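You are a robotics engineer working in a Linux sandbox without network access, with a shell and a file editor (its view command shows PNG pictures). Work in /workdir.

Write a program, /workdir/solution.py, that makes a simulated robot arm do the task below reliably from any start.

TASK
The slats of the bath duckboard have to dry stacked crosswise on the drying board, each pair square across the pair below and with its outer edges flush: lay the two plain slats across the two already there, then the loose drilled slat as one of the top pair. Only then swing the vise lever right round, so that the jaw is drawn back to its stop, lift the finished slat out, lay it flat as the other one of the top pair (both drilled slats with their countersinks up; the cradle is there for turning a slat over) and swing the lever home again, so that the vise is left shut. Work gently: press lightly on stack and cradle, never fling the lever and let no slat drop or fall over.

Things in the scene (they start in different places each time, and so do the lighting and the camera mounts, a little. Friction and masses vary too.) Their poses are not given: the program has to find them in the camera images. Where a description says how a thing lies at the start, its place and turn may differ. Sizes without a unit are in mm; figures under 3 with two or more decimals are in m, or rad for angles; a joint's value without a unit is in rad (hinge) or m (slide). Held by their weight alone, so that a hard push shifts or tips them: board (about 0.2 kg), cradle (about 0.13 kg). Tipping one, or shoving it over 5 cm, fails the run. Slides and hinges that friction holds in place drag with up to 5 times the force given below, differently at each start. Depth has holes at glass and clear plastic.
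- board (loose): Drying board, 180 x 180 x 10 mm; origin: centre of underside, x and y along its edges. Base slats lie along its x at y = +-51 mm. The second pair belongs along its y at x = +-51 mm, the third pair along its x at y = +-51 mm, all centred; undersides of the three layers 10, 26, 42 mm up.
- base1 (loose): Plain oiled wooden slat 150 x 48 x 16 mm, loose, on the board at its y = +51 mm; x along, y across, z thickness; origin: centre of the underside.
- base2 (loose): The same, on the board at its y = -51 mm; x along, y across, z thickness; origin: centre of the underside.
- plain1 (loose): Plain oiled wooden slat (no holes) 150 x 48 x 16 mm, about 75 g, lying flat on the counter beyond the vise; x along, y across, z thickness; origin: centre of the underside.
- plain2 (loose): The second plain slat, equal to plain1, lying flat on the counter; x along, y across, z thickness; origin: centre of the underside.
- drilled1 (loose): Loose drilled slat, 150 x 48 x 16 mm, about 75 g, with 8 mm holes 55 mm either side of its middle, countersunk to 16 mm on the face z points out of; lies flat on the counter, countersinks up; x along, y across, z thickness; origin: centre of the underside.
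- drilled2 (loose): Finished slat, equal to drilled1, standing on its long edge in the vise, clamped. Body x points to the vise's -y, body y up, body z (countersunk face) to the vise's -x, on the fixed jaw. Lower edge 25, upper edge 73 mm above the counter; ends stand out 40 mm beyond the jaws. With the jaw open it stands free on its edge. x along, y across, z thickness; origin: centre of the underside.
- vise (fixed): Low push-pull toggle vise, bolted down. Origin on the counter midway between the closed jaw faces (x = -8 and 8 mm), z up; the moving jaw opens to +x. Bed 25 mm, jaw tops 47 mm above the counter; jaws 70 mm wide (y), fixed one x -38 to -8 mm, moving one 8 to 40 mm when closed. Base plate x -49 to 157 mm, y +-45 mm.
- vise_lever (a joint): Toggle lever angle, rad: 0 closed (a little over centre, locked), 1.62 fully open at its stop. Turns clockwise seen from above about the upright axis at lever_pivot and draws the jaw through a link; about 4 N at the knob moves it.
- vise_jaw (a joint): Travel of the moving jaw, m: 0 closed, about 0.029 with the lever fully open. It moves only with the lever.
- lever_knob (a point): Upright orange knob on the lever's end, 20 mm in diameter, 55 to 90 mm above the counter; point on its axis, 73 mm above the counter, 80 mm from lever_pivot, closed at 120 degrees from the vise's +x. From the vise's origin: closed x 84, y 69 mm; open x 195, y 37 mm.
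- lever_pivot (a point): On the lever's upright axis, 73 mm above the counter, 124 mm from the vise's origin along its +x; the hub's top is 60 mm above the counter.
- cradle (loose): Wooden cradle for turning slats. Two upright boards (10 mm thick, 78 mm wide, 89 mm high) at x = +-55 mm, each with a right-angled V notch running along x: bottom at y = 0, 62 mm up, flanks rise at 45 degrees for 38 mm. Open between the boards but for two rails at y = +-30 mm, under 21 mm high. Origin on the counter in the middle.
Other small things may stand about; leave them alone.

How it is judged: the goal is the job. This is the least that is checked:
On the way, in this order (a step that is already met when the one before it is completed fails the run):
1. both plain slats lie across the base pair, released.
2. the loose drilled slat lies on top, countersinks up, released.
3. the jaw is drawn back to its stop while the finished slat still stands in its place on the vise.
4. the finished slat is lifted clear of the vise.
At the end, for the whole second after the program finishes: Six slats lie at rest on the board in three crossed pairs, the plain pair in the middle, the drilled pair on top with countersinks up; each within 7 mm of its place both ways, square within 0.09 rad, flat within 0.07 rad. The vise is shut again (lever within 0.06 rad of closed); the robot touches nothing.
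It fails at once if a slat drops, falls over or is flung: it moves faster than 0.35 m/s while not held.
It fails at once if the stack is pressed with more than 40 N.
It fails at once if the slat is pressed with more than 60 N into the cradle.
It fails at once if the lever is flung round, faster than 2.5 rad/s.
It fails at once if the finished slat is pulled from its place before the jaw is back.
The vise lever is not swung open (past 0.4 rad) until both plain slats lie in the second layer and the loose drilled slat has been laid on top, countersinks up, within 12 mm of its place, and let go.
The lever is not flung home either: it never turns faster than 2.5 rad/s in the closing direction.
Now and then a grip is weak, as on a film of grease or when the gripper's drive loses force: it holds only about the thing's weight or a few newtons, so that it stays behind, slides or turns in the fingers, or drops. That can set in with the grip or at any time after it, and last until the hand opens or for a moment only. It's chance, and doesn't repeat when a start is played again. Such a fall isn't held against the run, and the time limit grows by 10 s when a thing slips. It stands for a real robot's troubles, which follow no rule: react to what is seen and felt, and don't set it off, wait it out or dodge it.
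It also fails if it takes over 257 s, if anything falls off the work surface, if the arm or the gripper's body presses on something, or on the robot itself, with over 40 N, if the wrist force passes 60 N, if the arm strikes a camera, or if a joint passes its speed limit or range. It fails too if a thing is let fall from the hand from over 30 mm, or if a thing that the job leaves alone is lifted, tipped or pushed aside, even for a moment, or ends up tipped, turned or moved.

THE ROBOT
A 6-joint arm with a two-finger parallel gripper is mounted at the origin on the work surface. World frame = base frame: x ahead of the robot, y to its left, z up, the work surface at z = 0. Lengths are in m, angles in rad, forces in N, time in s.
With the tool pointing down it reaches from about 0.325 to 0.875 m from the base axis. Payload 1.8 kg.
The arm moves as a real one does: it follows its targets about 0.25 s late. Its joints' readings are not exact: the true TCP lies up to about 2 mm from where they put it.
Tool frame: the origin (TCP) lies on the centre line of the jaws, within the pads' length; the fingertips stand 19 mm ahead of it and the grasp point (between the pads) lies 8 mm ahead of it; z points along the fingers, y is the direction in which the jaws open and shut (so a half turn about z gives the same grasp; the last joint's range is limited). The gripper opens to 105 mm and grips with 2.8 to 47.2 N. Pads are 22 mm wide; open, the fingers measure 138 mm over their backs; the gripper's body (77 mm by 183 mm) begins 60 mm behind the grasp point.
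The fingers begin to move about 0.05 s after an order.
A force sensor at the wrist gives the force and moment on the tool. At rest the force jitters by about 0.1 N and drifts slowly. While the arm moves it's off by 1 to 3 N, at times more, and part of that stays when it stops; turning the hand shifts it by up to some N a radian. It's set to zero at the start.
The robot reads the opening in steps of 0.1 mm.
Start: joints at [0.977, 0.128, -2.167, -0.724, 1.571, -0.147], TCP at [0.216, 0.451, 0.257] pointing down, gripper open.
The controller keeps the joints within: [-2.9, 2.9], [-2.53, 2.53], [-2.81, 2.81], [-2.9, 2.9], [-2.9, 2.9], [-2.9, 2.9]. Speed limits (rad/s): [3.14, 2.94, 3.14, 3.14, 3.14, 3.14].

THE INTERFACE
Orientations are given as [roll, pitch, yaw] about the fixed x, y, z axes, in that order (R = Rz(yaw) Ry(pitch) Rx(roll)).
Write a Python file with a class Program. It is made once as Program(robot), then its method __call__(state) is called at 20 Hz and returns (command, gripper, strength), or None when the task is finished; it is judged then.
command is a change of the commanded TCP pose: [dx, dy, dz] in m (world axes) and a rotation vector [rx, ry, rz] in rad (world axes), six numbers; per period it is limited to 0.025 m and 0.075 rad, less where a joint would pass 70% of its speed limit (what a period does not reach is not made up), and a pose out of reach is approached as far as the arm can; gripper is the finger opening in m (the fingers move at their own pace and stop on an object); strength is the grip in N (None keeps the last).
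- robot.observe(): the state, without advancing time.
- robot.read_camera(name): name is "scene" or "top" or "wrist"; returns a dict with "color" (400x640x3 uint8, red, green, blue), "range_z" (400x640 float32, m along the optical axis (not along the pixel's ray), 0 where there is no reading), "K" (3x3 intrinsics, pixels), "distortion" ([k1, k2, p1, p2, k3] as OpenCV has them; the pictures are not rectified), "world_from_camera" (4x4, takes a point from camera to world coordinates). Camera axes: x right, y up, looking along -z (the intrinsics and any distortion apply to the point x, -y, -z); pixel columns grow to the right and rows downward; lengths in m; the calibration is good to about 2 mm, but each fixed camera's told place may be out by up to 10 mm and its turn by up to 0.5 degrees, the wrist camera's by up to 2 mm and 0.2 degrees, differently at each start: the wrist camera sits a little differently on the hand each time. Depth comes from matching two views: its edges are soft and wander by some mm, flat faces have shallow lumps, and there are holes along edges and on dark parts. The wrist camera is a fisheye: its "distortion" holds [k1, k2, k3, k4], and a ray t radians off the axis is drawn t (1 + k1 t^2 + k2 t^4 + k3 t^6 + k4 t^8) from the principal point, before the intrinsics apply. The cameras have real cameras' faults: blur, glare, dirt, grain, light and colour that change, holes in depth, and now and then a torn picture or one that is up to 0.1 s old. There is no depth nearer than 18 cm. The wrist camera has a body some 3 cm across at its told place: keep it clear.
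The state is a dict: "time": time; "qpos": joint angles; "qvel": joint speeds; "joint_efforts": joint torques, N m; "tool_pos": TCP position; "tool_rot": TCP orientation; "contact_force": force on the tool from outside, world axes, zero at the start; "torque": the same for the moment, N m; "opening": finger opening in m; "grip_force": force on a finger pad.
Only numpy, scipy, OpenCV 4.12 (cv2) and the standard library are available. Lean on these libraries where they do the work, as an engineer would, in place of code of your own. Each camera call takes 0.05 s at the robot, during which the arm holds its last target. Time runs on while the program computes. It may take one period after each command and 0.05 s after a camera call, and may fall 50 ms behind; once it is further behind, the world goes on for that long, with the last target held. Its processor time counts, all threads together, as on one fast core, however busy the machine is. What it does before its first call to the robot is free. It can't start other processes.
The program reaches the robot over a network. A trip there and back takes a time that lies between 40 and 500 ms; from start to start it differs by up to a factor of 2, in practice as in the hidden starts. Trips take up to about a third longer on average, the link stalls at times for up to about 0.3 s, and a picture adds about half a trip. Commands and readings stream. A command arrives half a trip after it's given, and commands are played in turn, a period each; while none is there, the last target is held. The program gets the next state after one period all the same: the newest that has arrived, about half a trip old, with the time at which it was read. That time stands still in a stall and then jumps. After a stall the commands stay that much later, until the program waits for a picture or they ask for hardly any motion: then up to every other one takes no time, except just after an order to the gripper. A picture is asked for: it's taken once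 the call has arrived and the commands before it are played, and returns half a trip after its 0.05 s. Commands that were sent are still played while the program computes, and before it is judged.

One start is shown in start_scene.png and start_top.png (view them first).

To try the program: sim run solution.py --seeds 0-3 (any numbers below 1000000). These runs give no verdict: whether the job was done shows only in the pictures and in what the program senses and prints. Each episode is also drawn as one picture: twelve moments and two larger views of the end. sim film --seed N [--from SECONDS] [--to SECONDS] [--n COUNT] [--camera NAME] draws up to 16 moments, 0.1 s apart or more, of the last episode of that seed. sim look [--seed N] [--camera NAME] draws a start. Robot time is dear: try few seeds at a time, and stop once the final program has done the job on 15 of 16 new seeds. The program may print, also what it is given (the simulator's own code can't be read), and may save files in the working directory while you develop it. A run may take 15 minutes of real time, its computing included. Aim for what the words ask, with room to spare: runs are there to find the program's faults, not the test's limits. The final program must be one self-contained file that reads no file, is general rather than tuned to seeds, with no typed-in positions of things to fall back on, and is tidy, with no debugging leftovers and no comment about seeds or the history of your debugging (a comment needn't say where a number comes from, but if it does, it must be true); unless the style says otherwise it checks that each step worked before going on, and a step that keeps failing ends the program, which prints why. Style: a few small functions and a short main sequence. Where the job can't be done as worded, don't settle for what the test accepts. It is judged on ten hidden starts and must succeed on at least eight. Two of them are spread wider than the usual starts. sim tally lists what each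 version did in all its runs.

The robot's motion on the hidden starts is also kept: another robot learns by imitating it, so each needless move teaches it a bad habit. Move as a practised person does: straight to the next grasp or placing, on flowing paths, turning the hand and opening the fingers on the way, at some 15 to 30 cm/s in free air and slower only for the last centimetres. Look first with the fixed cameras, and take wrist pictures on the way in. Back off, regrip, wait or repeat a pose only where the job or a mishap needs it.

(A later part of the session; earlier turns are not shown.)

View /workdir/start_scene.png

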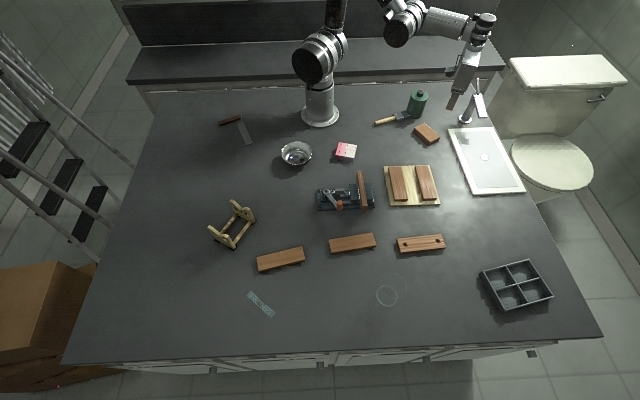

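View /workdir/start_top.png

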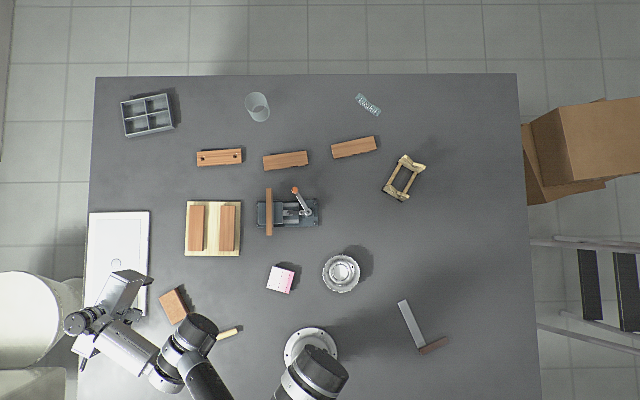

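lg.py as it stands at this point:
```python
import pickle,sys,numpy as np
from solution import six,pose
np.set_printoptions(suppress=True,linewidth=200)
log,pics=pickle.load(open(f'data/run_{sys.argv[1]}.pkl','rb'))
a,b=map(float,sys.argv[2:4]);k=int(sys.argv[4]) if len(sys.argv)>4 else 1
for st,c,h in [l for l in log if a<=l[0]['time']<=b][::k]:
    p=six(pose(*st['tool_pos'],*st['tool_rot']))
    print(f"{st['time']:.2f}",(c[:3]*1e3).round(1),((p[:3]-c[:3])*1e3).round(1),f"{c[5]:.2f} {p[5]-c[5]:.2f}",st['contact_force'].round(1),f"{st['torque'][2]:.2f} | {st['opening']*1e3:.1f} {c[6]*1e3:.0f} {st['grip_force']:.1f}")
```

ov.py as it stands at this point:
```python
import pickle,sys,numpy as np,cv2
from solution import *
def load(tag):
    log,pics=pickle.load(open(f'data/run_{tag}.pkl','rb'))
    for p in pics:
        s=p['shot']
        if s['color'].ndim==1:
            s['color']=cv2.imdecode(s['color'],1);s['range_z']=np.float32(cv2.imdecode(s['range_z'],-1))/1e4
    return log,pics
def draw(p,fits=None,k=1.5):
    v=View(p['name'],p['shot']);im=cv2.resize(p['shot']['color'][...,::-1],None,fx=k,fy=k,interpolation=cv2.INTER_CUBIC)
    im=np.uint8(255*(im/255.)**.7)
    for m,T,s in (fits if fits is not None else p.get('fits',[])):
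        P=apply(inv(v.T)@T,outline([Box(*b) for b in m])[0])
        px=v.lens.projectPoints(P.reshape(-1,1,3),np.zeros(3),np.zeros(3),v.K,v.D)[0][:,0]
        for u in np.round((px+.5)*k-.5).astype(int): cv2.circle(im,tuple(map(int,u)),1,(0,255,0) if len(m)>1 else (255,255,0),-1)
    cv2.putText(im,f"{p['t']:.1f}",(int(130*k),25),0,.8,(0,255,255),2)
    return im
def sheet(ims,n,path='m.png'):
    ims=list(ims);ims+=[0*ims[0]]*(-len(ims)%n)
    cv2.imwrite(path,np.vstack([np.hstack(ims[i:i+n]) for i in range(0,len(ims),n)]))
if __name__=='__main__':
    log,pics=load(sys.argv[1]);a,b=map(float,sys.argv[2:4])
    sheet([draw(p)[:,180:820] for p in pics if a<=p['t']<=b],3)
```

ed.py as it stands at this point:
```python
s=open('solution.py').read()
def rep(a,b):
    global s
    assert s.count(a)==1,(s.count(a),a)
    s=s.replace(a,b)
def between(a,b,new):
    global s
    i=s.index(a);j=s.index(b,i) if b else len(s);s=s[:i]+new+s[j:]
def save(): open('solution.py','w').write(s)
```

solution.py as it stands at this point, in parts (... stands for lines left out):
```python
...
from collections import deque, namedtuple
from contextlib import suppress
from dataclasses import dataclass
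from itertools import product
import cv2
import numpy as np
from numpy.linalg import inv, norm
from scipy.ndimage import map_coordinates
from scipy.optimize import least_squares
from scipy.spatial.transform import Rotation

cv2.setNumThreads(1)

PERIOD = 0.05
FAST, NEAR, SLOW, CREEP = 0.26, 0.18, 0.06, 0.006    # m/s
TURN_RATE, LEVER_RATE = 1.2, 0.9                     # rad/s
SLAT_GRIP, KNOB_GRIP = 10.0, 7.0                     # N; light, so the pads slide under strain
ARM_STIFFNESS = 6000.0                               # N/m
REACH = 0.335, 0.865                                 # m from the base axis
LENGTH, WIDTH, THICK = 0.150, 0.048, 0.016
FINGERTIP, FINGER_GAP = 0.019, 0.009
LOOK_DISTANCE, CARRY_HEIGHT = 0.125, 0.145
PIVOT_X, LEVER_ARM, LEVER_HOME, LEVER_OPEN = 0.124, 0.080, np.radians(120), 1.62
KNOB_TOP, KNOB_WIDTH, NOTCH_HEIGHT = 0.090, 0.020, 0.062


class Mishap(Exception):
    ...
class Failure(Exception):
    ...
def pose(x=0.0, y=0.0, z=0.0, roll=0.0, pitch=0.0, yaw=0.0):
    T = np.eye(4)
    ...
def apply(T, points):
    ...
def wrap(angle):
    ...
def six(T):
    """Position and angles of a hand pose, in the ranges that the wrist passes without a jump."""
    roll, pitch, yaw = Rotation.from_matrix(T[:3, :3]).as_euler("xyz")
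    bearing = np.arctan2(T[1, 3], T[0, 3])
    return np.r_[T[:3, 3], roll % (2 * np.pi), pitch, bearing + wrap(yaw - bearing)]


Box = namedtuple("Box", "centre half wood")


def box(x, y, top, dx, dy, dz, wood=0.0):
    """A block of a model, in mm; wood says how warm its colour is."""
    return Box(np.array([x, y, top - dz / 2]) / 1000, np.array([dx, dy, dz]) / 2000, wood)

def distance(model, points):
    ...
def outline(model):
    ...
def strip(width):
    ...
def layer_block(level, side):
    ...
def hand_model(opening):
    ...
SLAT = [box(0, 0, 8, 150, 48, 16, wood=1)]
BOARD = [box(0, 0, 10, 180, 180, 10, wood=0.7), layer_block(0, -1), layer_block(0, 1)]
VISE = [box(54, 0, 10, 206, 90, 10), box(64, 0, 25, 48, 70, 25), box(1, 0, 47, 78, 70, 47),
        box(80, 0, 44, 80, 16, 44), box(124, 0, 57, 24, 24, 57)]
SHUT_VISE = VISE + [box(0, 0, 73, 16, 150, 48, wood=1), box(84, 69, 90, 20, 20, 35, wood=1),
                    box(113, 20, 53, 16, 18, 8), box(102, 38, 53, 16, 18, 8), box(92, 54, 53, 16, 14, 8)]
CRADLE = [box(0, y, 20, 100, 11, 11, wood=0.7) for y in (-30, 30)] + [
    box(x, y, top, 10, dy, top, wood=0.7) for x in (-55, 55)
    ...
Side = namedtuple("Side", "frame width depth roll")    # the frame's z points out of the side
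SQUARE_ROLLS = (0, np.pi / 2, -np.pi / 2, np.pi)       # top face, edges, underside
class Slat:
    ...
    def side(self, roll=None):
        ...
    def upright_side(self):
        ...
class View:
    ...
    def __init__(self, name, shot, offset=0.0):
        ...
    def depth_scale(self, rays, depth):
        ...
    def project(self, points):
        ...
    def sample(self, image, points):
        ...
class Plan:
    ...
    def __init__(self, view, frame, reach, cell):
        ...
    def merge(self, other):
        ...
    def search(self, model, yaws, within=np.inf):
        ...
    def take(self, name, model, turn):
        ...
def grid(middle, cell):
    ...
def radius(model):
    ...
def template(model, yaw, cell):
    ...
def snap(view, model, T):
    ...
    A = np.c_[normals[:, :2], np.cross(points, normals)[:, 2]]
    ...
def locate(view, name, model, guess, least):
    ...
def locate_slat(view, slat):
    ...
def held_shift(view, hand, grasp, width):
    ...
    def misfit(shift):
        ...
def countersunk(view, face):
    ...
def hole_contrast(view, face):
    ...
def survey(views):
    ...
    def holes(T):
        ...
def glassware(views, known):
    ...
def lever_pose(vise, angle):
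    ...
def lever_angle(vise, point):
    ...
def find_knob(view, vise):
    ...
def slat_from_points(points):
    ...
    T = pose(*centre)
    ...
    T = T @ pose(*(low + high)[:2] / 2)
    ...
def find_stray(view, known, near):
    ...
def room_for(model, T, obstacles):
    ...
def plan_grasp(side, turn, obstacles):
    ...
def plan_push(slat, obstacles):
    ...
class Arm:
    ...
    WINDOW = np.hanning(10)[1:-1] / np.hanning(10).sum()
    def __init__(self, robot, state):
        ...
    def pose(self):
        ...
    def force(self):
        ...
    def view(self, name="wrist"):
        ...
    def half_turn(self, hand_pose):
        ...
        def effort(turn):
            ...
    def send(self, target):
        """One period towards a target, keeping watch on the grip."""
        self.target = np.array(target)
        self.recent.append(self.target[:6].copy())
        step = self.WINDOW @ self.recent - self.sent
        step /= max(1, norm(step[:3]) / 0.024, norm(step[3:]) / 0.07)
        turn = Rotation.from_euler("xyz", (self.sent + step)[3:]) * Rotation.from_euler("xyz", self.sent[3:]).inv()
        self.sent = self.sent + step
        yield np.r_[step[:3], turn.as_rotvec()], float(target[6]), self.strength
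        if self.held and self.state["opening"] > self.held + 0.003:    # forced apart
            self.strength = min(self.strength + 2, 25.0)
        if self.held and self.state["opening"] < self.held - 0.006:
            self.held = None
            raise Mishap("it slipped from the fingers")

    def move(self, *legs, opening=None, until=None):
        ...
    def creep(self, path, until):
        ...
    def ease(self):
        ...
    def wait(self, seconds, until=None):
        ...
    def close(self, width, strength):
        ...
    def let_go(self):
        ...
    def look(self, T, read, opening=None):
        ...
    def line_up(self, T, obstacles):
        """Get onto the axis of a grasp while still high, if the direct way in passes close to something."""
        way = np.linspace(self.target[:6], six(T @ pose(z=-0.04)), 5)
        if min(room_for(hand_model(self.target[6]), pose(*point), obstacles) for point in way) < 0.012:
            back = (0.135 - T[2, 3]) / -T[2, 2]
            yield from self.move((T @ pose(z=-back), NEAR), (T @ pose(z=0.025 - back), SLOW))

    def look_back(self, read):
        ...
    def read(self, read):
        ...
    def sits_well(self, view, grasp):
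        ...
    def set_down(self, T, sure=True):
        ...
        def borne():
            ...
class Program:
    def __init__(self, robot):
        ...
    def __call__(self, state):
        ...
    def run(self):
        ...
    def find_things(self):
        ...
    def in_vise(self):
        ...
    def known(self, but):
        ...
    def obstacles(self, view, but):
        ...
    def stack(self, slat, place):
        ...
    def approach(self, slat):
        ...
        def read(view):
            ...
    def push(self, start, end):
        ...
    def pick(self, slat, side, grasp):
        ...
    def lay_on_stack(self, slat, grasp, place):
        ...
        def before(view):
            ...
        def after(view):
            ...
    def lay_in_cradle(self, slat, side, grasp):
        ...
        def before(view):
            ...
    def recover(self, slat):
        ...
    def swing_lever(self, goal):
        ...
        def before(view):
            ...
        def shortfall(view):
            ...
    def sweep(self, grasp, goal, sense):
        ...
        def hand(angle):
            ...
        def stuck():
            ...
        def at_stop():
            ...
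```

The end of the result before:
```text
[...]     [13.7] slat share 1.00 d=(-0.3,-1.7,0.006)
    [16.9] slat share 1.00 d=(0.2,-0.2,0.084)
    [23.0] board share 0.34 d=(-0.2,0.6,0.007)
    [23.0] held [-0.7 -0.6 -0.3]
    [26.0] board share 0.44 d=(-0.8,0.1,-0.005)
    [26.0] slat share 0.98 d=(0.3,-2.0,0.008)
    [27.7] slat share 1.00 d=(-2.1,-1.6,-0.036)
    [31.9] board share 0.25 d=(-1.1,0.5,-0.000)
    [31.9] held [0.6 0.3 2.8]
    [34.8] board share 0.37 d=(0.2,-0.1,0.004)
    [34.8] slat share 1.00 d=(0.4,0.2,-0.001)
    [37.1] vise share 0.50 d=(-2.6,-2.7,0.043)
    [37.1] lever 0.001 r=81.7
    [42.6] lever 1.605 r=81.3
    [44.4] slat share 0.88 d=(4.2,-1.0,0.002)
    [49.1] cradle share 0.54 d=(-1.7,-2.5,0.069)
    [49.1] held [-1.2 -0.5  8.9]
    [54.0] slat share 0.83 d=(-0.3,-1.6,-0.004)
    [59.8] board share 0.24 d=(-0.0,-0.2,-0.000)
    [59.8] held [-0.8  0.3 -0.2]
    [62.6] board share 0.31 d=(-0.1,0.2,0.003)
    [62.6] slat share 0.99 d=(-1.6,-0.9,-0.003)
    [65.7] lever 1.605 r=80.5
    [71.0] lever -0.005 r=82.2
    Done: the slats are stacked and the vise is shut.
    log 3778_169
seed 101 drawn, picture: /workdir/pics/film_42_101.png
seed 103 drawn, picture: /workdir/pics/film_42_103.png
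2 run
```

```bash
cd /workdir && python lg.py 3886_129 50 54.2 2; sim film --seed 101 --from 50 --to 54 --n 6 | tail -1; python ov.py 3886_129 50 57
```

```text
50.00 [ 483.  -179.1  170.4] [ 9.2  8.5 26.8] -0.69 -0.01 [ 3.8 -2.  -0.8] -0.02 | 66.0 66 0.0
50.11 [ 479.3 -183.7  164.5] [14.1 14.7 30.3] -0.69 -0.01 [ 3.  -2.8 -0.5] -0.02 | 66.0 66 0.0
50.40 [ 467.2 -187.9  152.8] [22.7 15.7 28.5] -0.61 -0.08 [ 2.4 -3.4 -1.8] -0.03 | 66.0 66 0.0
50.50 [ 455.2 -192.2  141.1] [33.1 19.9 36.8] -0.52 -0.16 [ 2.  -2.8 -0.7] -0.03 | 66.0 66 0.0
50.59 [ 443.1 -196.5  129.4] [44.3 22.9 46.6] -0.44 -0.24 [ 2.1 -2.7 -0.3] -0.02 | 66.0 66 0.0
50.69 [ 436.5 -202.4  120.3] [48.1 24.9 51.5] -0.40 -0.27 [ 2.5 -2.5 -0. ] -0.02 | 66.0 66 0.0
50.80 [ 435.4 -209.9  113.8] [44.2 27.8 50.4] -0.40 -0.24 [ 2.4 -4.2 -0.6] -0.02 | 66.0 66 0.0
50.90 [ 434.3 -217.4  107.3] [39.4 31.6 48.4] -0.40 -0.20 [ 3.  -2.8 -0.9] -0.03 | 66.0 66 0.0
51.00 [ 433.3 -223.6  101.8] [34.5 34.6 45.2] -0.40 -0.16 [ 2.  -2.   0.2] -0.04 | 66.0 66 0.0
51.10 [ 432.6 -228.6   97.5] [29.2 35.8 40.9] -0.40 -0.12 [ 2.3 -2.  -1.4] -0.04 | 66.0 66 0.0
51.20 [ 432.6 -228.6   97.5] [23.  30.9 31.5] -0.40 -0.09 [ 1.9 -2.5 -1.4] -0.06 | 66.0 66 0.0
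51.30 [ 432.6 -228.6   97.5] [18.7 24.9 24.1] -0.40 -0.08 [ 2.7 -3.1 -0.8] -0.06 | 66.0 66 0.0
51.40 [ 432.6 -228.6   97.5] [16.4 18.5 18.8] -0.40 -0.07 [ 2.7 -2.4 -0.4] -0.04 | 66.0 66 0.0
51.50 [ 432.6 -228.6   97.5] [14.8 13.1 14.4] -0.40 -0.07 [ 2.8 -2.4 -1.1] -0.04 | 66.0 66 0.0
51.60 [ 432.6 -228.6   97.5] [13.5  9.4 11.2] -0.40 -0.07 [ 2.5 -3.1 -0.7] -0.04 | 66.0 66 0.0
51.70 [ 432.6 -228.6   97.5] [12.7  7.1  9.9] -0.40 -0.07 [ 3.1 -2.9 -0.9] -0.04 | 66.0 66 0.0
51.79 [ 432.6 -228.6   97.5] [12.4  5.8  9.8] -0.40 -0.07 [ 2.7 -2.8 -0.5] -0.04 | 66.0 66 0.0
51.90 [ 432.6 -228.6   97.5] [12.2  5.   9.9] -0.40 -0.07 [ 2.8 -2.6 -0.5] -0.04 | 66.0 66 0.0
51.99 [ 432.6 -228.6   97.5] [12.1  4.7  9.8] -0.40 -0.07 [ 2.8 -2.4 -0.4] -0.04 | 66.0 66 0.0
52.10 [ 432.6 -228.6   97.5] [11.9  4.5  9.5] -0.40 -0.07 [ 2.8 -2.6 -0.5] -0.04 | 66.0 66 0.0
52.20 [ 432.6 -228.6   97.5] [11.8  4.5  9.3] -0.40 -0.07 [ 2.8 -2.6 -0.4] -0.04 | 66.0 66 0.0
52.29 [ 432.6 -228.6   97.5] [11.8  4.4  9.2] -0.40 -0.07 [ 2.7 -2.5 -0.6] -0.03 | 66.0 66 0.0
52.40 [ 432.6 -228.6   97.5] [11.7  4.4  9.1] -0.40 -0.07 [ 2.8 -2.6 -0.5] -0.04 | 66.0 66 0.0
52.50 [ 432.6 -228.6   97.5] [11.7  4.4  9.1] -0.40 -0.07 [ 2.8 -2.6 -0.5] -0.05 | 66.0 58 0.0
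52.60 [ 432.6 -228.6   97.5] [11.7  4.4  9.1] -0.40 -0.07 [ 2.7 -2.5 -0.6] -0.04 | 63.1 50 0.0
52.70 [ 432.6 -228.6   97.5] [11.7  4.4  9.1] -0.40 -0.07 [ 2.7 -2.5 -0.5] -0.04 | 55.8 42 0.0
52.80 [ 432.6 -228.6   97.5] [11.7  4.4  9. ] -0.40 -0.07 [ 2.7 -2.5 -0.5] -0.04 | 47.9 34 0.0
52.89 [ 432.6 -228.6   97.5] [11.7  4.4  9. ] -0.40 -0.07 [ 2.8 -2.5 -0.5] -0.04 | 40.6 34 0.0
53.00 [ 432.6 -228.6   97.5] [11.7  4.4  9. ] -0.40 -0.07 [ 2.6 -2.5 -0.5] -0.03 | 34.7 34 0.0
53.09 [ 432.6 -228.6   97.5] [11.7  4.4  9. ] -0.40 -0.07 [ 2.7 -2.5 -0.6] -0.04 | 34.1 34 0.0
53.20 [ 432.6 -228.6   97.5] [11.7  4.4  9. ] -0.40 -0.07 [ 2.7 -2.6 -0.5] -0.04 | 34.0 34 0.0
53.30 [ 432.6 -228.6   97.5] [11.7  4.4  9. ] -0.40 -0.07 [ 2.7 -2.5 -0.7] -0.04 | 34.0 34 0.0
53.40 [ 432.6 -228.6   97.5] [11.7  4.4  9.1] -0.40 -0.07 [ 2.6 -2.5 -0.5] -0.04 | 34.0 34 0.0
53.50 [ 434.4 -216.1  108.4] [ 9.8 -8.1 -1.8] -0.40 -0.07 [ 2.8 -2.5 -0.5] -0.03 | 34.0 34 0.0
53.60 [ 436.3 -203.6  119.2] [  7.9 -20.6 -12.7] -0.40 -0.07 [ 2.7 -2.6 -0.5] -0.04 | 34.0 34 0.0
53.70 [ 438.2 -191.1  130.1] [  6.  -33.1 -23.6] -0.40 -0.07 [ 2.8 -2.5 -0.4] -0.04 | 34.0 34 0.0
53.80 [ 439.  -195.5  142.1] [  5.1 -28.6 -35.7] -0.41 -0.06 [ 2.8 -2.9 -0.5] -0.02 | 34.0 34 0.0
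53.90 [ 439.8 -199.9  154.1] [  4.2 -22.  -45.9] -0.41 -0.06 [ 2.4 -3.2 -0.7] -0.04 | 34.0 34 0.0
54.00 [ 440.6 -204.4  166.1] [  5.6 -10.7 -49.8] -0.42 -0.05 [ 2.5 -2.8 -1.1] -0.05 | 34.0 34 0.0
54.10 [ 441.4 -208.8  178. ] [  7.1   2.1 -51.4] -0.43 -0.04 [ 2.4 -2.3 -0.3] -0.05 | 34.0 34 0.0
54.20 [ 442.3 -213.2  190. ] [  8.7  13.2 -52.6] -0.44 -0.03 [ 3.3 -1.6 -1.9] -0.03 | 34.0 34 0.0
picture: /workdir/pics/part_4_101.png
```

```bash
cd /workdir && python - <<'E'
from ov import *
np.set_printoptions(precision=2,suppress=True,linewidth=200)
log,pics=load('3886_129')
for st,c,h in [l for l in log if 47.5<=l[0]['time']<=57][::3]:
    print(f"{st['time']:.2f}",st['qpos'],st['qvel'],(six(pose(*st['tool_pos'],*st['tool_rot']))-c[:6])*[1e3,1e3,1e3,1,1,1],c[3:6])
E
python ov.py 3886_129 50 51
```

View /workdir/pics/part_4_101.png

```text
47.51 [-0.99  0.56 -2.32 -1.02  2.31 -0.41] [ 0.    0.02 -0.   -0.03  0.    0.  ] [ 0.63 -0.09  4.54 -0.   -0.   -0.  ] [ 3.93  0.   -0.69]
47.65 [-0.99  0.56 -2.32 -1.02  2.31 -0.41] [-0.    0.02  0.   -0.03  0.02 -0.  ] [ 0.17 -0.08 -0.08  0.   -0.   -0.  ] [ 3.93 -0.   -0.69]
47.81 [-0.99  0.56 -2.32 -1.03  2.31 -0.41] [-0. -0.  0. -0.  0. -0.] [ 4.62  5.48 -7.59  0.    0.   -0.  ] [ 3.93 -0.   -0.69]
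47.96 [-0.99  0.56 -2.32 -1.03  2.31 -0.41] [-0.  0. -0.  0. -0. -0.] [ 12.77  15.51 -20.22   0.     0.    -0.  ] [ 3.93 -0.   -0.69]
48.11 [-0.99  0.56 -2.32 -1.03  2.31 -0.41] [-0.03 -0.05 -0.    0.    0.   -0.  ] [ 24.07  28.64 -37.33  -0.    -0.    -0.  ] [ 3.93 -0.   -0.69]
48.26 [-1.    0.54 -2.32 -0.99  2.31 -0.43] [-0.1  -0.23  0.05  0.38 -0.03 -0.13] [ 22.61  30.72 -47.03   0.06   0.    -0.  ] [ 3.87 -0.   -0.69]
48.41 [-1.02  0.5  -2.3  -0.92  2.31 -0.45] [-0.17 -0.34  0.14  0.61 -0.05 -0.21] [  2.88   5.66 -41.38   0.24   0.    -0.  ] [ 3.69 -0.   -0.69]
48.55 [-1.05  0.44 -2.28 -0.83  2.29 -0.48] [-0.13 -0.36  0.12  0.47 -0.16 -0.07] [-18.42 -21.57 -32.7    0.42   0.    -0.  ] [ 3.5  -0.   -0.69]
48.70 [-1.05  0.4  -2.28 -0.81  2.25 -0.45] [ 0.1  -0.26 -0.01 -0.14 -0.53  0.45] [-37.46 -45.67 -23.99   0.54   0.    -0.01] [ 3.32 -0.   -0.69]
48.86 [-0.99  0.37 -2.29 -0.9   2.13 -0.35] [ 0.53 -0.14 -0.17 -0.69 -0.88  0.81] [-44.86 -59.41 -18.65   0.59   0.    -0.01] [ 3.14 -0.   -0.69]
49.01 [-0.9   0.35 -2.31 -0.99  1.99 -0.22] [ 0.69 -0.09 -0.06 -0.51 -1.07  0.85] [-47.13 -61.1  -19.21   0.61   0.01  -0.01] [ 2.96 -0.   -0.69]
49.16 [-0.79  0.34 -2.31 -1.04  1.82 -0.1 ] [ 0.75 -0.07 -0.   -0.14 -1.16  0.82] [-48.88 -60.3  -20.87   0.61   0.02  -0.01] [ 2.78 -0.   -0.69]
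49.31 [-0.68  0.33 -2.3  -1.04  1.64  0.02] [ 0.76 -0.03  0.25  0.16 -1.19  0.78] [-50.31 -59.78 -21.81   0.61   0.01  -0.01] [ 2.6  -0.   -0.69]
49.46 [-0.57  0.33 -2.25 -0.98  1.46  0.14] [ 0.74 -0.    0.38  0.62 -1.17  0.78] [-50.03 -60.7  -21.32   0.61   0.01  -0.01] [ 2.42 -0.   -0.69]
49.61 [-0.46  0.33 -2.18 -0.86  1.29  0.26] [ 0.68  0.03  0.54  0.96 -1.1   0.82] [-36.7  -45.99  -8.31   0.5    0.01  -0.02] [ 2.36  0.   -0.69]
49.76 [-0.36  0.34 -2.09 -0.69  1.13  0.38] [ 0.6   0.17  0.68  1.28 -0.99  0.88] [-17.21 -23.2    7.54   0.32   0.    -0.02] [ 2.36  0.   -0.69]
49.91 [-0.28  0.38 -1.99 -0.5   1.01  0.51] [ 0.41  0.22  0.6   1.1  -0.69  0.7 ] [ 0.84 -1.6  20.52  0.16  0.   -0.02] [ 2.36  0.   -0.69]
50.05 [-0.25  0.4  -1.93 -0.39  0.93  0.58] [ 0.14  0.15  0.19  0.39 -0.34  0.29] [12.15 12.2  28.93  0.06 -0.   -0.01] [ 2.36  0.   -0.69]
50.40 [-0.24  0.44 -1.94 -0.4   0.88  0.6 ] [-0.    0.06 -0.12 -0.15 -0.04 -0.04] [22.71 15.74 28.45  0.02  0.07 -0.08] [ 2.34 -0.08 -0.61]
50.54 [-0.24  0.44 -1.95 -0.42  0.88  0.59] [-0.02  0.02 -0.1  -0.19 -0.03 -0.06] [38.89 21.87 41.9   0.03  0.2  -0.2 ] [ 2.33 -0.2  -0.48]
50.69 [-0.24  0.45 -1.99 -0.49  0.87  0.57] [-0.05  0.07 -0.44 -0.85 -0.17 -0.24] [48.07 24.94 51.54  0.04  0.26 -0.27] [ 2.32 -0.28 -0.4 ]
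50.85 [-0.25  0.47 -2.09 -0.7   0.83  0.51] [-0.02  0.25 -0.8  -1.74 -0.29 -0.49] [41.86 29.61 49.49  0.04  0.21 -0.22] [ 2.32 -0.28 -0.4 ]
51.00 [-0.25  0.53 -2.21 -0.99  0.78  0.43] [-0.03  0.52 -0.73 -2.06 -0.24 -0.6 ] [34.53 34.6  45.25  0.03  0.15 -0.16] [ 2.32 -0.28 -0.4 ]
51.15 [-0.26  0.62 -2.3  -1.28  0.76  0.34] [-0.1   0.65 -0.42 -1.64 -0.12 -0.52] [25.97 33.48 36.15  0.03  0.1  -0.1 ] [ 2.32 -0.28 -0.4 ]
51.30 [-0.28  0.71 -2.34 -1.47  0.75  0.28] [-0.13  0.45 -0.12 -0.89 -0.04 -0.33] [18.72 24.86 24.07  0.02  0.08 -0.08] [ 2.32 -0.28 -0.4 ]
51.44 [-0.3   0.76 -2.34 -1.57  0.74  0.24] [-0.12  0.3  -0.01 -0.5  -0.01 -0.21] [15.67 16.04 16.87  0.02  0.07 -0.07] [ 2.32 -0.28 -0.4 ]
51.60 [-0.31  0.79 -2.35 -1.62  0.74  0.22] [-0.06  0.14 -0.   -0.21 -0.   -0.1 ] [13.5   9.44 11.17  0.02  0.07 -0.07] [ 2.32 -0.28 -0.4 ]
51.75 [-0.32  0.81 -2.35 -1.64  0.74  0.21] [-0.03  0.03  0.   -0.07  0.   -0.03] [12.52  6.29  9.79  0.02  0.06 -0.07] [ 2.32 -0.28 -0.4 ]
51.90 [-0.32  0.81 -2.35 -1.65  0.74  0.21] [-0.01  0.01  0.   -0.02 -0.   -0.01] [12.23  4.98  9.95  0.02  0.06 -0.07] [ 2.32 -0.28 -0.4 ]
52.05 [-0.32  0.81 -2.35 -1.65  0.74  0.21] [-0.    0.01 -0.   -0.01  0.   -0.  ] [11.98  4.59  9.61  0.02  0.06 -0.07] [ 2.32 -0.28 -0.4 ]
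52.20 [-0.32  0.81 -2.35 -1.65  0.74  0.21] [-0.  0. -0. -0. -0. -0.] [11.81  4.46  9.27  0.02  0.06 -0.07] [ 2.32 -0.28 -0.4 ]
52.34 [-0.32  0.81 -2.35 -1.65  0.74  0.21] [-0.  0.  0.  0. -0.  0.] [11.75  4.42  9.15  0.02  0.06 -0.07] [ 2.32 -0.28 -0.4 ]
52.50 [-0.32  0.81 -2.35 -1.65  0.74  0.21] [ 0.  0.  0. -0. -0. -0.] [11.71  4.4   9.1   0.02  0.06 -0.07] [ 2.32 -0.28 -0.4 ]
52.65 [-0.32  0.81 -2.35 -1.65  0.74  0.21] [ 0.  0. -0. -0.  0.  0.] [11.68  4.38  9.05  0.02  0.06 -0.07] [ 2.32 -0.28 -0.4 ]
52.80 [-0.32  0.81 -2.35 -1.65  0.74  0.21] [ 0.  0.  0.  0. -0.  0.] [11.7   4.41  9.03  0.02  0.06 -0.07] [ 2.32 -0.28 -0.4 ]
52.95 [-0.32  0.81 -2.35 -1.65  0.74  0.21] [ 0.  0. -0.  0.  0.  0.] [11.69  4.38  9.04  0.02  0.06 -0.07] [ 2.32 -0.28 -0.4 ]
53.09 [-0.32  0.81 -2.35 -1.65  0.74  0.21] [-0.  0. -0.  0. -0. -0.] [11.7   4.39  9.04  0.02  0.06 -0.07] [ 2.32 -0.28 -0.4 ]
53.25 [-0.32  0.81 -2.35 -1.65  0.74  0.21] [ 0. -0. -0. -0.  0.  0.] [11.7   4.39  9.04  0.02  0.06 -0.07] [ 2.32 -0.28 -0.4 ]
53.40 [-0.32  0.81 -2.35 -1.65  0.74  0.21] [-0. -0.  0.  0.  0.  0.] [11.71  4.39  9.06  0.02  0.06 -0.07] [ 2.32 -0.28 -0.4 ]
53.54 [-0.32  0.81 -2.35 -1.65  0.74  0.21] [-0. -0.  0. -0. -0. -0.] [  8.89 -14.36  -7.25   0.02   0.06  -0.07] [ 2.32 -0.28 -0.4 ]
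53.70 [-0.32  0.81 -2.35 -1.65  0.74  0.21] [-0.  0. -0. -0. -0. -0.] [  6.04 -33.1  -23.56   0.02   0.06  -0.07] [ 2.32 -0.28 -0.4 ]
53.85 [-0.32  0.8  -2.35 -1.63  0.74  0.22] [ 0.04 -0.18 -0.    0.36  0.    0.16] [  4.12 -25.9  -41.81  -0.15   0.01  -0.06] [ 2.48 -0.22 -0.41]
54.00 [-0.3   0.75 -2.35 -1.56  0.74  0.25] [ 0.17 -0.48 -0.04  0.6   0.    0.22] [  5.6  -10.72 -49.8   -0.31  -0.05  -0.05] [ 2.65 -0.17 -0.42]
54.14 [-0.29  0.68 -2.35 -1.47  0.77  0.26] [ 0.02 -0.6  -0.01  0.61  0.41  0.  ] [  7.64   7.21 -52.91  -0.45  -0.09  -0.03] [ 2.81 -0.11 -0.44]
54.30 [-0.3   0.57 -2.35 -1.37  0.87  0.22] [-0.24 -0.69 -0.    0.68  0.85 -0.47] [  8.79  22.53 -54.78  -0.52  -0.1   -0.01] [ 2.98 -0.06 -0.45]
54.45 [-0.35  0.47 -2.34 -1.25  1.02  0.14] [-0.42 -0.7   0.22  0.89  1.04 -0.56] [  6.62  27.12 -57.61  -0.55  -0.09  -0.  ] [ 3.14  0.   -0.46]
54.60 [-0.42  0.37 -2.29 -1.1   1.18  0.06] [-0.47 -0.61  0.36  1.1   1.08 -0.54] [  8.37  20.97 -39.84  -0.39  -0.03  -0.  ] [ 3.14  0.   -0.46]
54.75 [-0.49  0.29 -2.23 -0.93  1.33 -0.02] [-0.46 -0.44  0.46  1.16  1.   -0.47] [  9.92  14.46 -22.    -0.24   0.02  -0.  ] [ 3.14  0.   -0.46]
54.90 [-0.55  0.24 -2.17 -0.78  1.46 -0.08] [-0.3  -0.22  0.34  0.78  0.64 -0.3 ] [10.9   8.26 -5.72 -0.11  0.06 -0.  ] [ 3.14  0.   -0.46]
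55.04 [-0.57  0.22 -2.13 -0.7   1.52 -0.11] [-0.12 -0.07  0.14  0.33  0.26 -0.12] [10.91  5.35  2.36 -0.04  0.08 -0.  ] [ 3.14  0.   -0.46]
55.19 [-0.58  0.21 -2.12 -0.67  1.55 -0.12] [-0.03 -0.03  0.06  0.12  0.09 -0.04] [6.86 0.29 6.32 0.04 0.09 0.02] [ 3.09 -0.   -0.48]
55.48 [-0.59  0.21 -2.11 -0.66  1.56 -0.12] [-0.01 -0.01  0.01  0.01  0.01 -0.  ] [ -4.8  -14.94  13.77   0.22   0.1    0.07] [ 2.92 -0.   -0.53]
55.62 [-0.59  0.21 -2.11 -0.66  1.56 -0.12] [-0.    0.    0.01 -0.   -0.15  0.16] [-17.22 -30.18  18.5    0.39   0.1    0.11] [ 2.75 -0.01 -0.58]
55.77 [-0.57  0.21 -2.11 -0.66  1.5  -0.07] [ 0.32  0.05  0.06  0.   -0.55  0.57] [-28.83 -43.86  24.04   0.5    0.1    0.13] [ 2.58 -0.01 -0.63]
55.92 [-0.5   0.23 -2.09 -0.66  1.4   0.05] [ 0.53  0.22  0.23  0.18 -0.84  0.92] [-31.21 -49.7   28.04   0.55   0.1    0.13] [ 2.41 -0.01 -0.67]
56.08 [-0.42  0.27 -2.04 -0.59  1.26  0.2 ] [ 0.56  0.3   0.44  0.66 -0.9   1.08] [-20.36 -36.29  30.52   0.46   0.1    0.09] [ 2.36 -0.01 -0.69]
56.23 [-0.34  0.32 -1.95 -0.46  1.13  0.37] [ 0.5   0.37  0.67  1.09 -0.8   1.17] [ -2.43 -14.88  34.9    0.29   0.09   0.02] [ 2.36 -0.01 -0.69]
56.38 [-0.27  0.38 -1.85 -0.29  1.03  0.53] [ 0.33  0.38  0.64  1.02 -0.54  0.92] [14.83  5.17 38.97  0.15  0.08 -0.03] [ 2.36 -0.01 -0.69]
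56.52 [-0.24  0.42 -1.79 -0.19  0.97  0.63] [ 0.09  0.2   0.19  0.33 -0.25  0.38] [25.5  17.99 40.75  0.05  0.07 -0.06] [ 2.36 -0.01 -0.69]
56.85 [-0.24  0.46 -1.8  -0.2   0.93  0.66] [ 0.    0.06 -0.14 -0.16 -0.04 -0.  ] [35.84 21.19 39.08  0.02  0.14 -0.15] [ 2.35 -0.09 -0.6 ]
```

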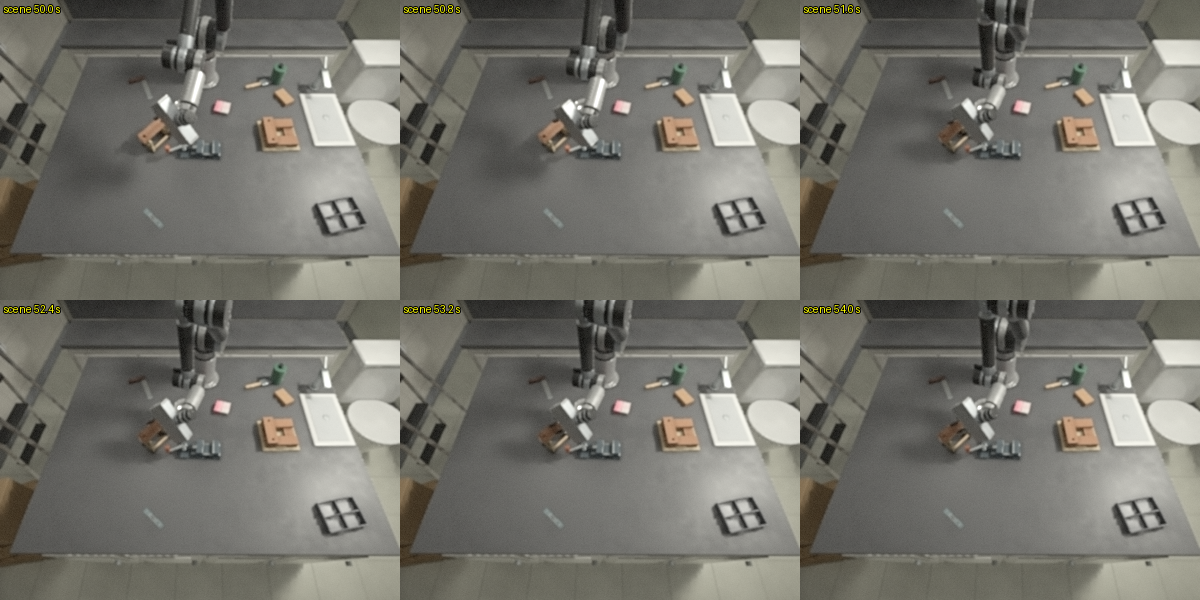

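```bash
cd /workdir && cat > t18.py <<'E'
import pickle,glob,numpy as np
from solution import *
np.set_printoptions(precision=4,suppress=True,linewidth=200)
Q=[];T=[]
for f in sorted(glob.glob('data/run_*.pkl')):
    log=pickle.load(open(f,'rb'))[0]
    q=np.array([l[0]['qpos'] for l in log]);v=np.array([l[0]['qvel'] for l in log])
    print(f,q.min(0).round(2),q.max(0).round(2),abs(v).max(0).round(2))
    Q+=[l[0]['qpos'] for l in log[::20]];T+=[pose(*l[0]['tool_pos'],*l[0]['tool_rot']) for l in log[::20]]
Q=np.array(Q);T=np.array(T);pickle.dump((Q,T),open('data/kin.pkl','wb'))
from scipy.linalg import expm
def fk(x,q):
    M=np.tile(np.eye(4),(len(q),1,1))
    for i in range(6):
        w=x[6*i:6*i+3]/norm(x[6*i:6*i+3]);p=x[6*i+3:6*i+6]
        R=Rotation.from_rotvec(q[:,i,None]*w).as_matrix();A=np.tile(np.eye(4),(len(q),1,1));A[:,:3,:3]=R;A[:,:3,3]=p-R@p;M=M@A
    E=np.eye(4);E[:3,:3]=Rotation.from_rotvec(x[36:39]).as_matrix();E[:3,3]=x[39:42]
    return M@E
def res(x):
    M=fk(x,Q);return np.r_[(M-T)[:,:3,3].ravel(),.3*(M-T)[:,:3,:3].ravel(),1e-4*x[[3,4,5,9,10,11,15,16,17,21,22,23,27,28,29,33,34,35]]]
best=None;rng=np.random.default_rng(0)
for k in range(12):
    x=rng.normal(size=42)*.5;x[:6]=[0,0,1,0,0,0]
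    r=least_squares(res,x,max_nfev=60)
    if best is None or r.cost<best.cost: best=r
    if r.cost<1e-6: break
x=best.x;print(best.cost)
for i in range(6): print(x[6*i:6*i+3]/norm(x[6*i:6*i+3]),x[6*i+3:6*i+6])
print(Rotation.from_rotvec(x[36:39]).as_matrix(),x[39:])
E
python t18.py
```

```text
data/run_3633_476.pkl [-0.89 -0.03 -2.54 -1.5   1.52 -2.15] [ 0.98  0.95 -1.69 -0.5   1.75  0.73] [0.65 0.71 0.56 0.77 0.38 1.4 ]
data/run_3648_313.pkl [-1.12  0.08 -2.36 -1.41  0.82 -2.29] [ 0.98  0.98 -1.61 -0.35  2.32  0.76] [0.68 0.73 0.66 1.21 1.19 1.57]
data/run_3649_500.pkl [-1.07  0.13 -2.46 -1.64  0.79 -1.97] [ 0.98  0.99 -1.59 -0.43  2.26  0.69] [0.67 0.83 0.89 1.   1.2  1.39]
data/run_3689_149.pkl [-1.24  0.13 -2.41 -1.61  0.81 -2.12] [ 0.98  0.98 -1.57 -0.16  2.32  0.75] [0.66 0.81 1.03 1.51 1.19 1.5 ]
data/run_3702_201.pkl [-0.88  0.09 -2.46 -1.63  0.78 -2.01] [ 0.98  1.07 -1.35  0.06  2.22  1.1 ] [0.63 0.9  0.92 1.32 1.21 1.5 ]
data/run_3773_559.pkl [-0.16  0.1  -2.26 -1.74  1.57 -2.14] [ 0.98  1.06 -1.23 -0.24  1.94  0.57] [0.54 0.73 1.19 1.36 0.74 1.14]
data/run_3778_169.pkl [-1.26  0.07 -2.39 -1.66  0.79 -1.99] [ 0.98  1.   -1.57 -0.54  2.28  0.69] [0.68 0.8  0.58 0.91 1.19 1.49]
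data/run_3851_389.pkl [-1.08  0.02 -2.56 -1.63  0.85 -2.12] [ 0.98  0.98 -1.26 -0.05  2.35  0.63] [0.61 0.91 0.91 1.36 1.19 1.31]
data/run_3857_307.pkl [-1.05  0.05 -2.56 -1.68  0.78 -1.85] [ 0.98  0.99 -1.56 -0.3   2.27  0.71] [0.61 1.02 0.77 1.09 1.2  1.32]
data/run_3864_447.pkl [-1.15  0.13 -2.32 -1.41  0.82 -2.23] [ 0.98  1.   -1.46 -0.25  2.33  0.71] [0.59 0.64 0.66 1.12 1.19 1.23]
data/run_3886_129.pkl [-1.05  0.12 -2.42 -1.65  0.74 -2.1 ] [ 0.98  0.99 -1.35  0.32  2.31  0.8 ] [0.76 0.74 1.35 2.07 1.19 1.56]
data/run_3898_324.pkl [-1.01  0.12 -2.42 -1.46  0.78 -2.48] [ 0.98  0.99 -1.53 -0.41  2.22  0.88] [0.74 0.59 0.67 1.18 1.2  1.39]
1.4724950814667177e-08
[-0. -0.  1.] [ 0.  0. -0.]
[-0.  1.  0.] [ 0.    -0.     0.277]
[ 0. -1. -0.] [ 0.     -0.      0.6707]
[-0.  1.  0.] [0.     0.     0.9918]
[-0. -0.  1.] [-0.      0.0731 -0.    ]
[-0. -1. -0.] [-0.     -0.      1.1956]
[[-0. -1. -0.]
 [-0.  0. -1.]
 [ 1. -0. -0.]] [-0.     -0.1241  1.1956]
```

```bash
cd /workdir && python - <<'E'
from ed import *
rep('''REACH = 0.335, 0.865                                 # m from the base axis
''','''REACH = 0.335, 0.865                                 # m from the base axis
SHOULDER, UPPER_ARM, FOREARM, WRIST = 0.277, 0.394, 0.321, (0.073, 0.204, 0.197)    # m
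''')
rep('''TURN_RATE, LEVER_RATE = 1.2, 0.9                     # rad/s''','''TURN_RATE, LEVER_RATE, JOINT_RATE = 1.2, 0.9, 1.7    # rad/s''')
rep('''Box = namedtuple(''','''def joints(T):
    """The arm's joint angles for a hand pose."""
    wrist = T[:3, 3] - WRIST[2] * T[:3, 2]
    base = np.arctan2(wrist[1], wrist[0]) - np.arcsin(WRIST[0] / norm(wrist[:2]))
    hand = pose(z=-SHOULDER, yaw=-base) @ T
    link = np.cross(hand[:3, 2], [0, 1, 0]) / norm(hand[[0, 2], 2])
    x, _, z = hand[:3, 3] - WRIST[2] * hand[:3, 2] - WRIST[1] * link
    elbow = np.arccos(np.clip((x * x + z * z - UPPER_ARM ** 2 - FOREARM ** 2) / (2 * UPPER_ARM * FOREARM), -1, 1))
    shoulder = np.arctan2(x, z) - np.arctan2(FOREARM * np.sin(elbow), UPPER_ARM + FOREARM * np.cos(elbow))
    return np.array([base, shoulder, -elbow, np.arctan2(link[0], link[2]) - shoulder - elbow,
                     np.arccos(-hand[1, 2]), np.arctan2(*link @ hand[:3, 1::-1])])


Box = namedtuple(''')
rep('''        step /= max(1, norm(step[:3]) / 0.024, norm(step[3:]) / 0.07)
''','''        swing = np.abs(wrap(joints(pose(*self.sent + step)) - joints(pose(*self.sent)))).max()
        step /= max(1, norm(step[:3]) / 0.024, norm(step[3:]) / 0.07, swing / (JOINT_RATE * PERIOD))
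''')
rep("back = (0.135 - T[2, 3]) / -T[2, 2]","back = max((0.135 - T[2, 3]) / -T[2, 2], 0.07)")
save()
E
python - <<'E'
import pickle,numpy as np,time
from solution import *
np.set_printoptions(precision=3,suppress=True)
Q,T=pickle.load(open('data/kin.pkl','rb'))
t=time.time();J=np.array([joints(t_) for t_ in T]);print((time.time()-t)/len(T))
print(abs(wrap(J-Q)).max(0),abs(wrap(J+Q)).max(0));print(J[0],Q[0],J[50],Q[50])
E
```

```text
6.848548952474633e-05
[0.    0.003 0.002 0.004 0.    3.137] [2.434 2.128 3.139 3.121 3.142 0.001]
[ 0.978  0.13  -2.169 -0.726  1.571  0.147] [ 0.977  0.129 -2.168 -0.724  1.571 -0.147] [ 0.056  0.317 -2.383 -1.136  1.571  0.075] [ 0.056  0.315 -2.381 -1.133  1.571 -0.076]
```

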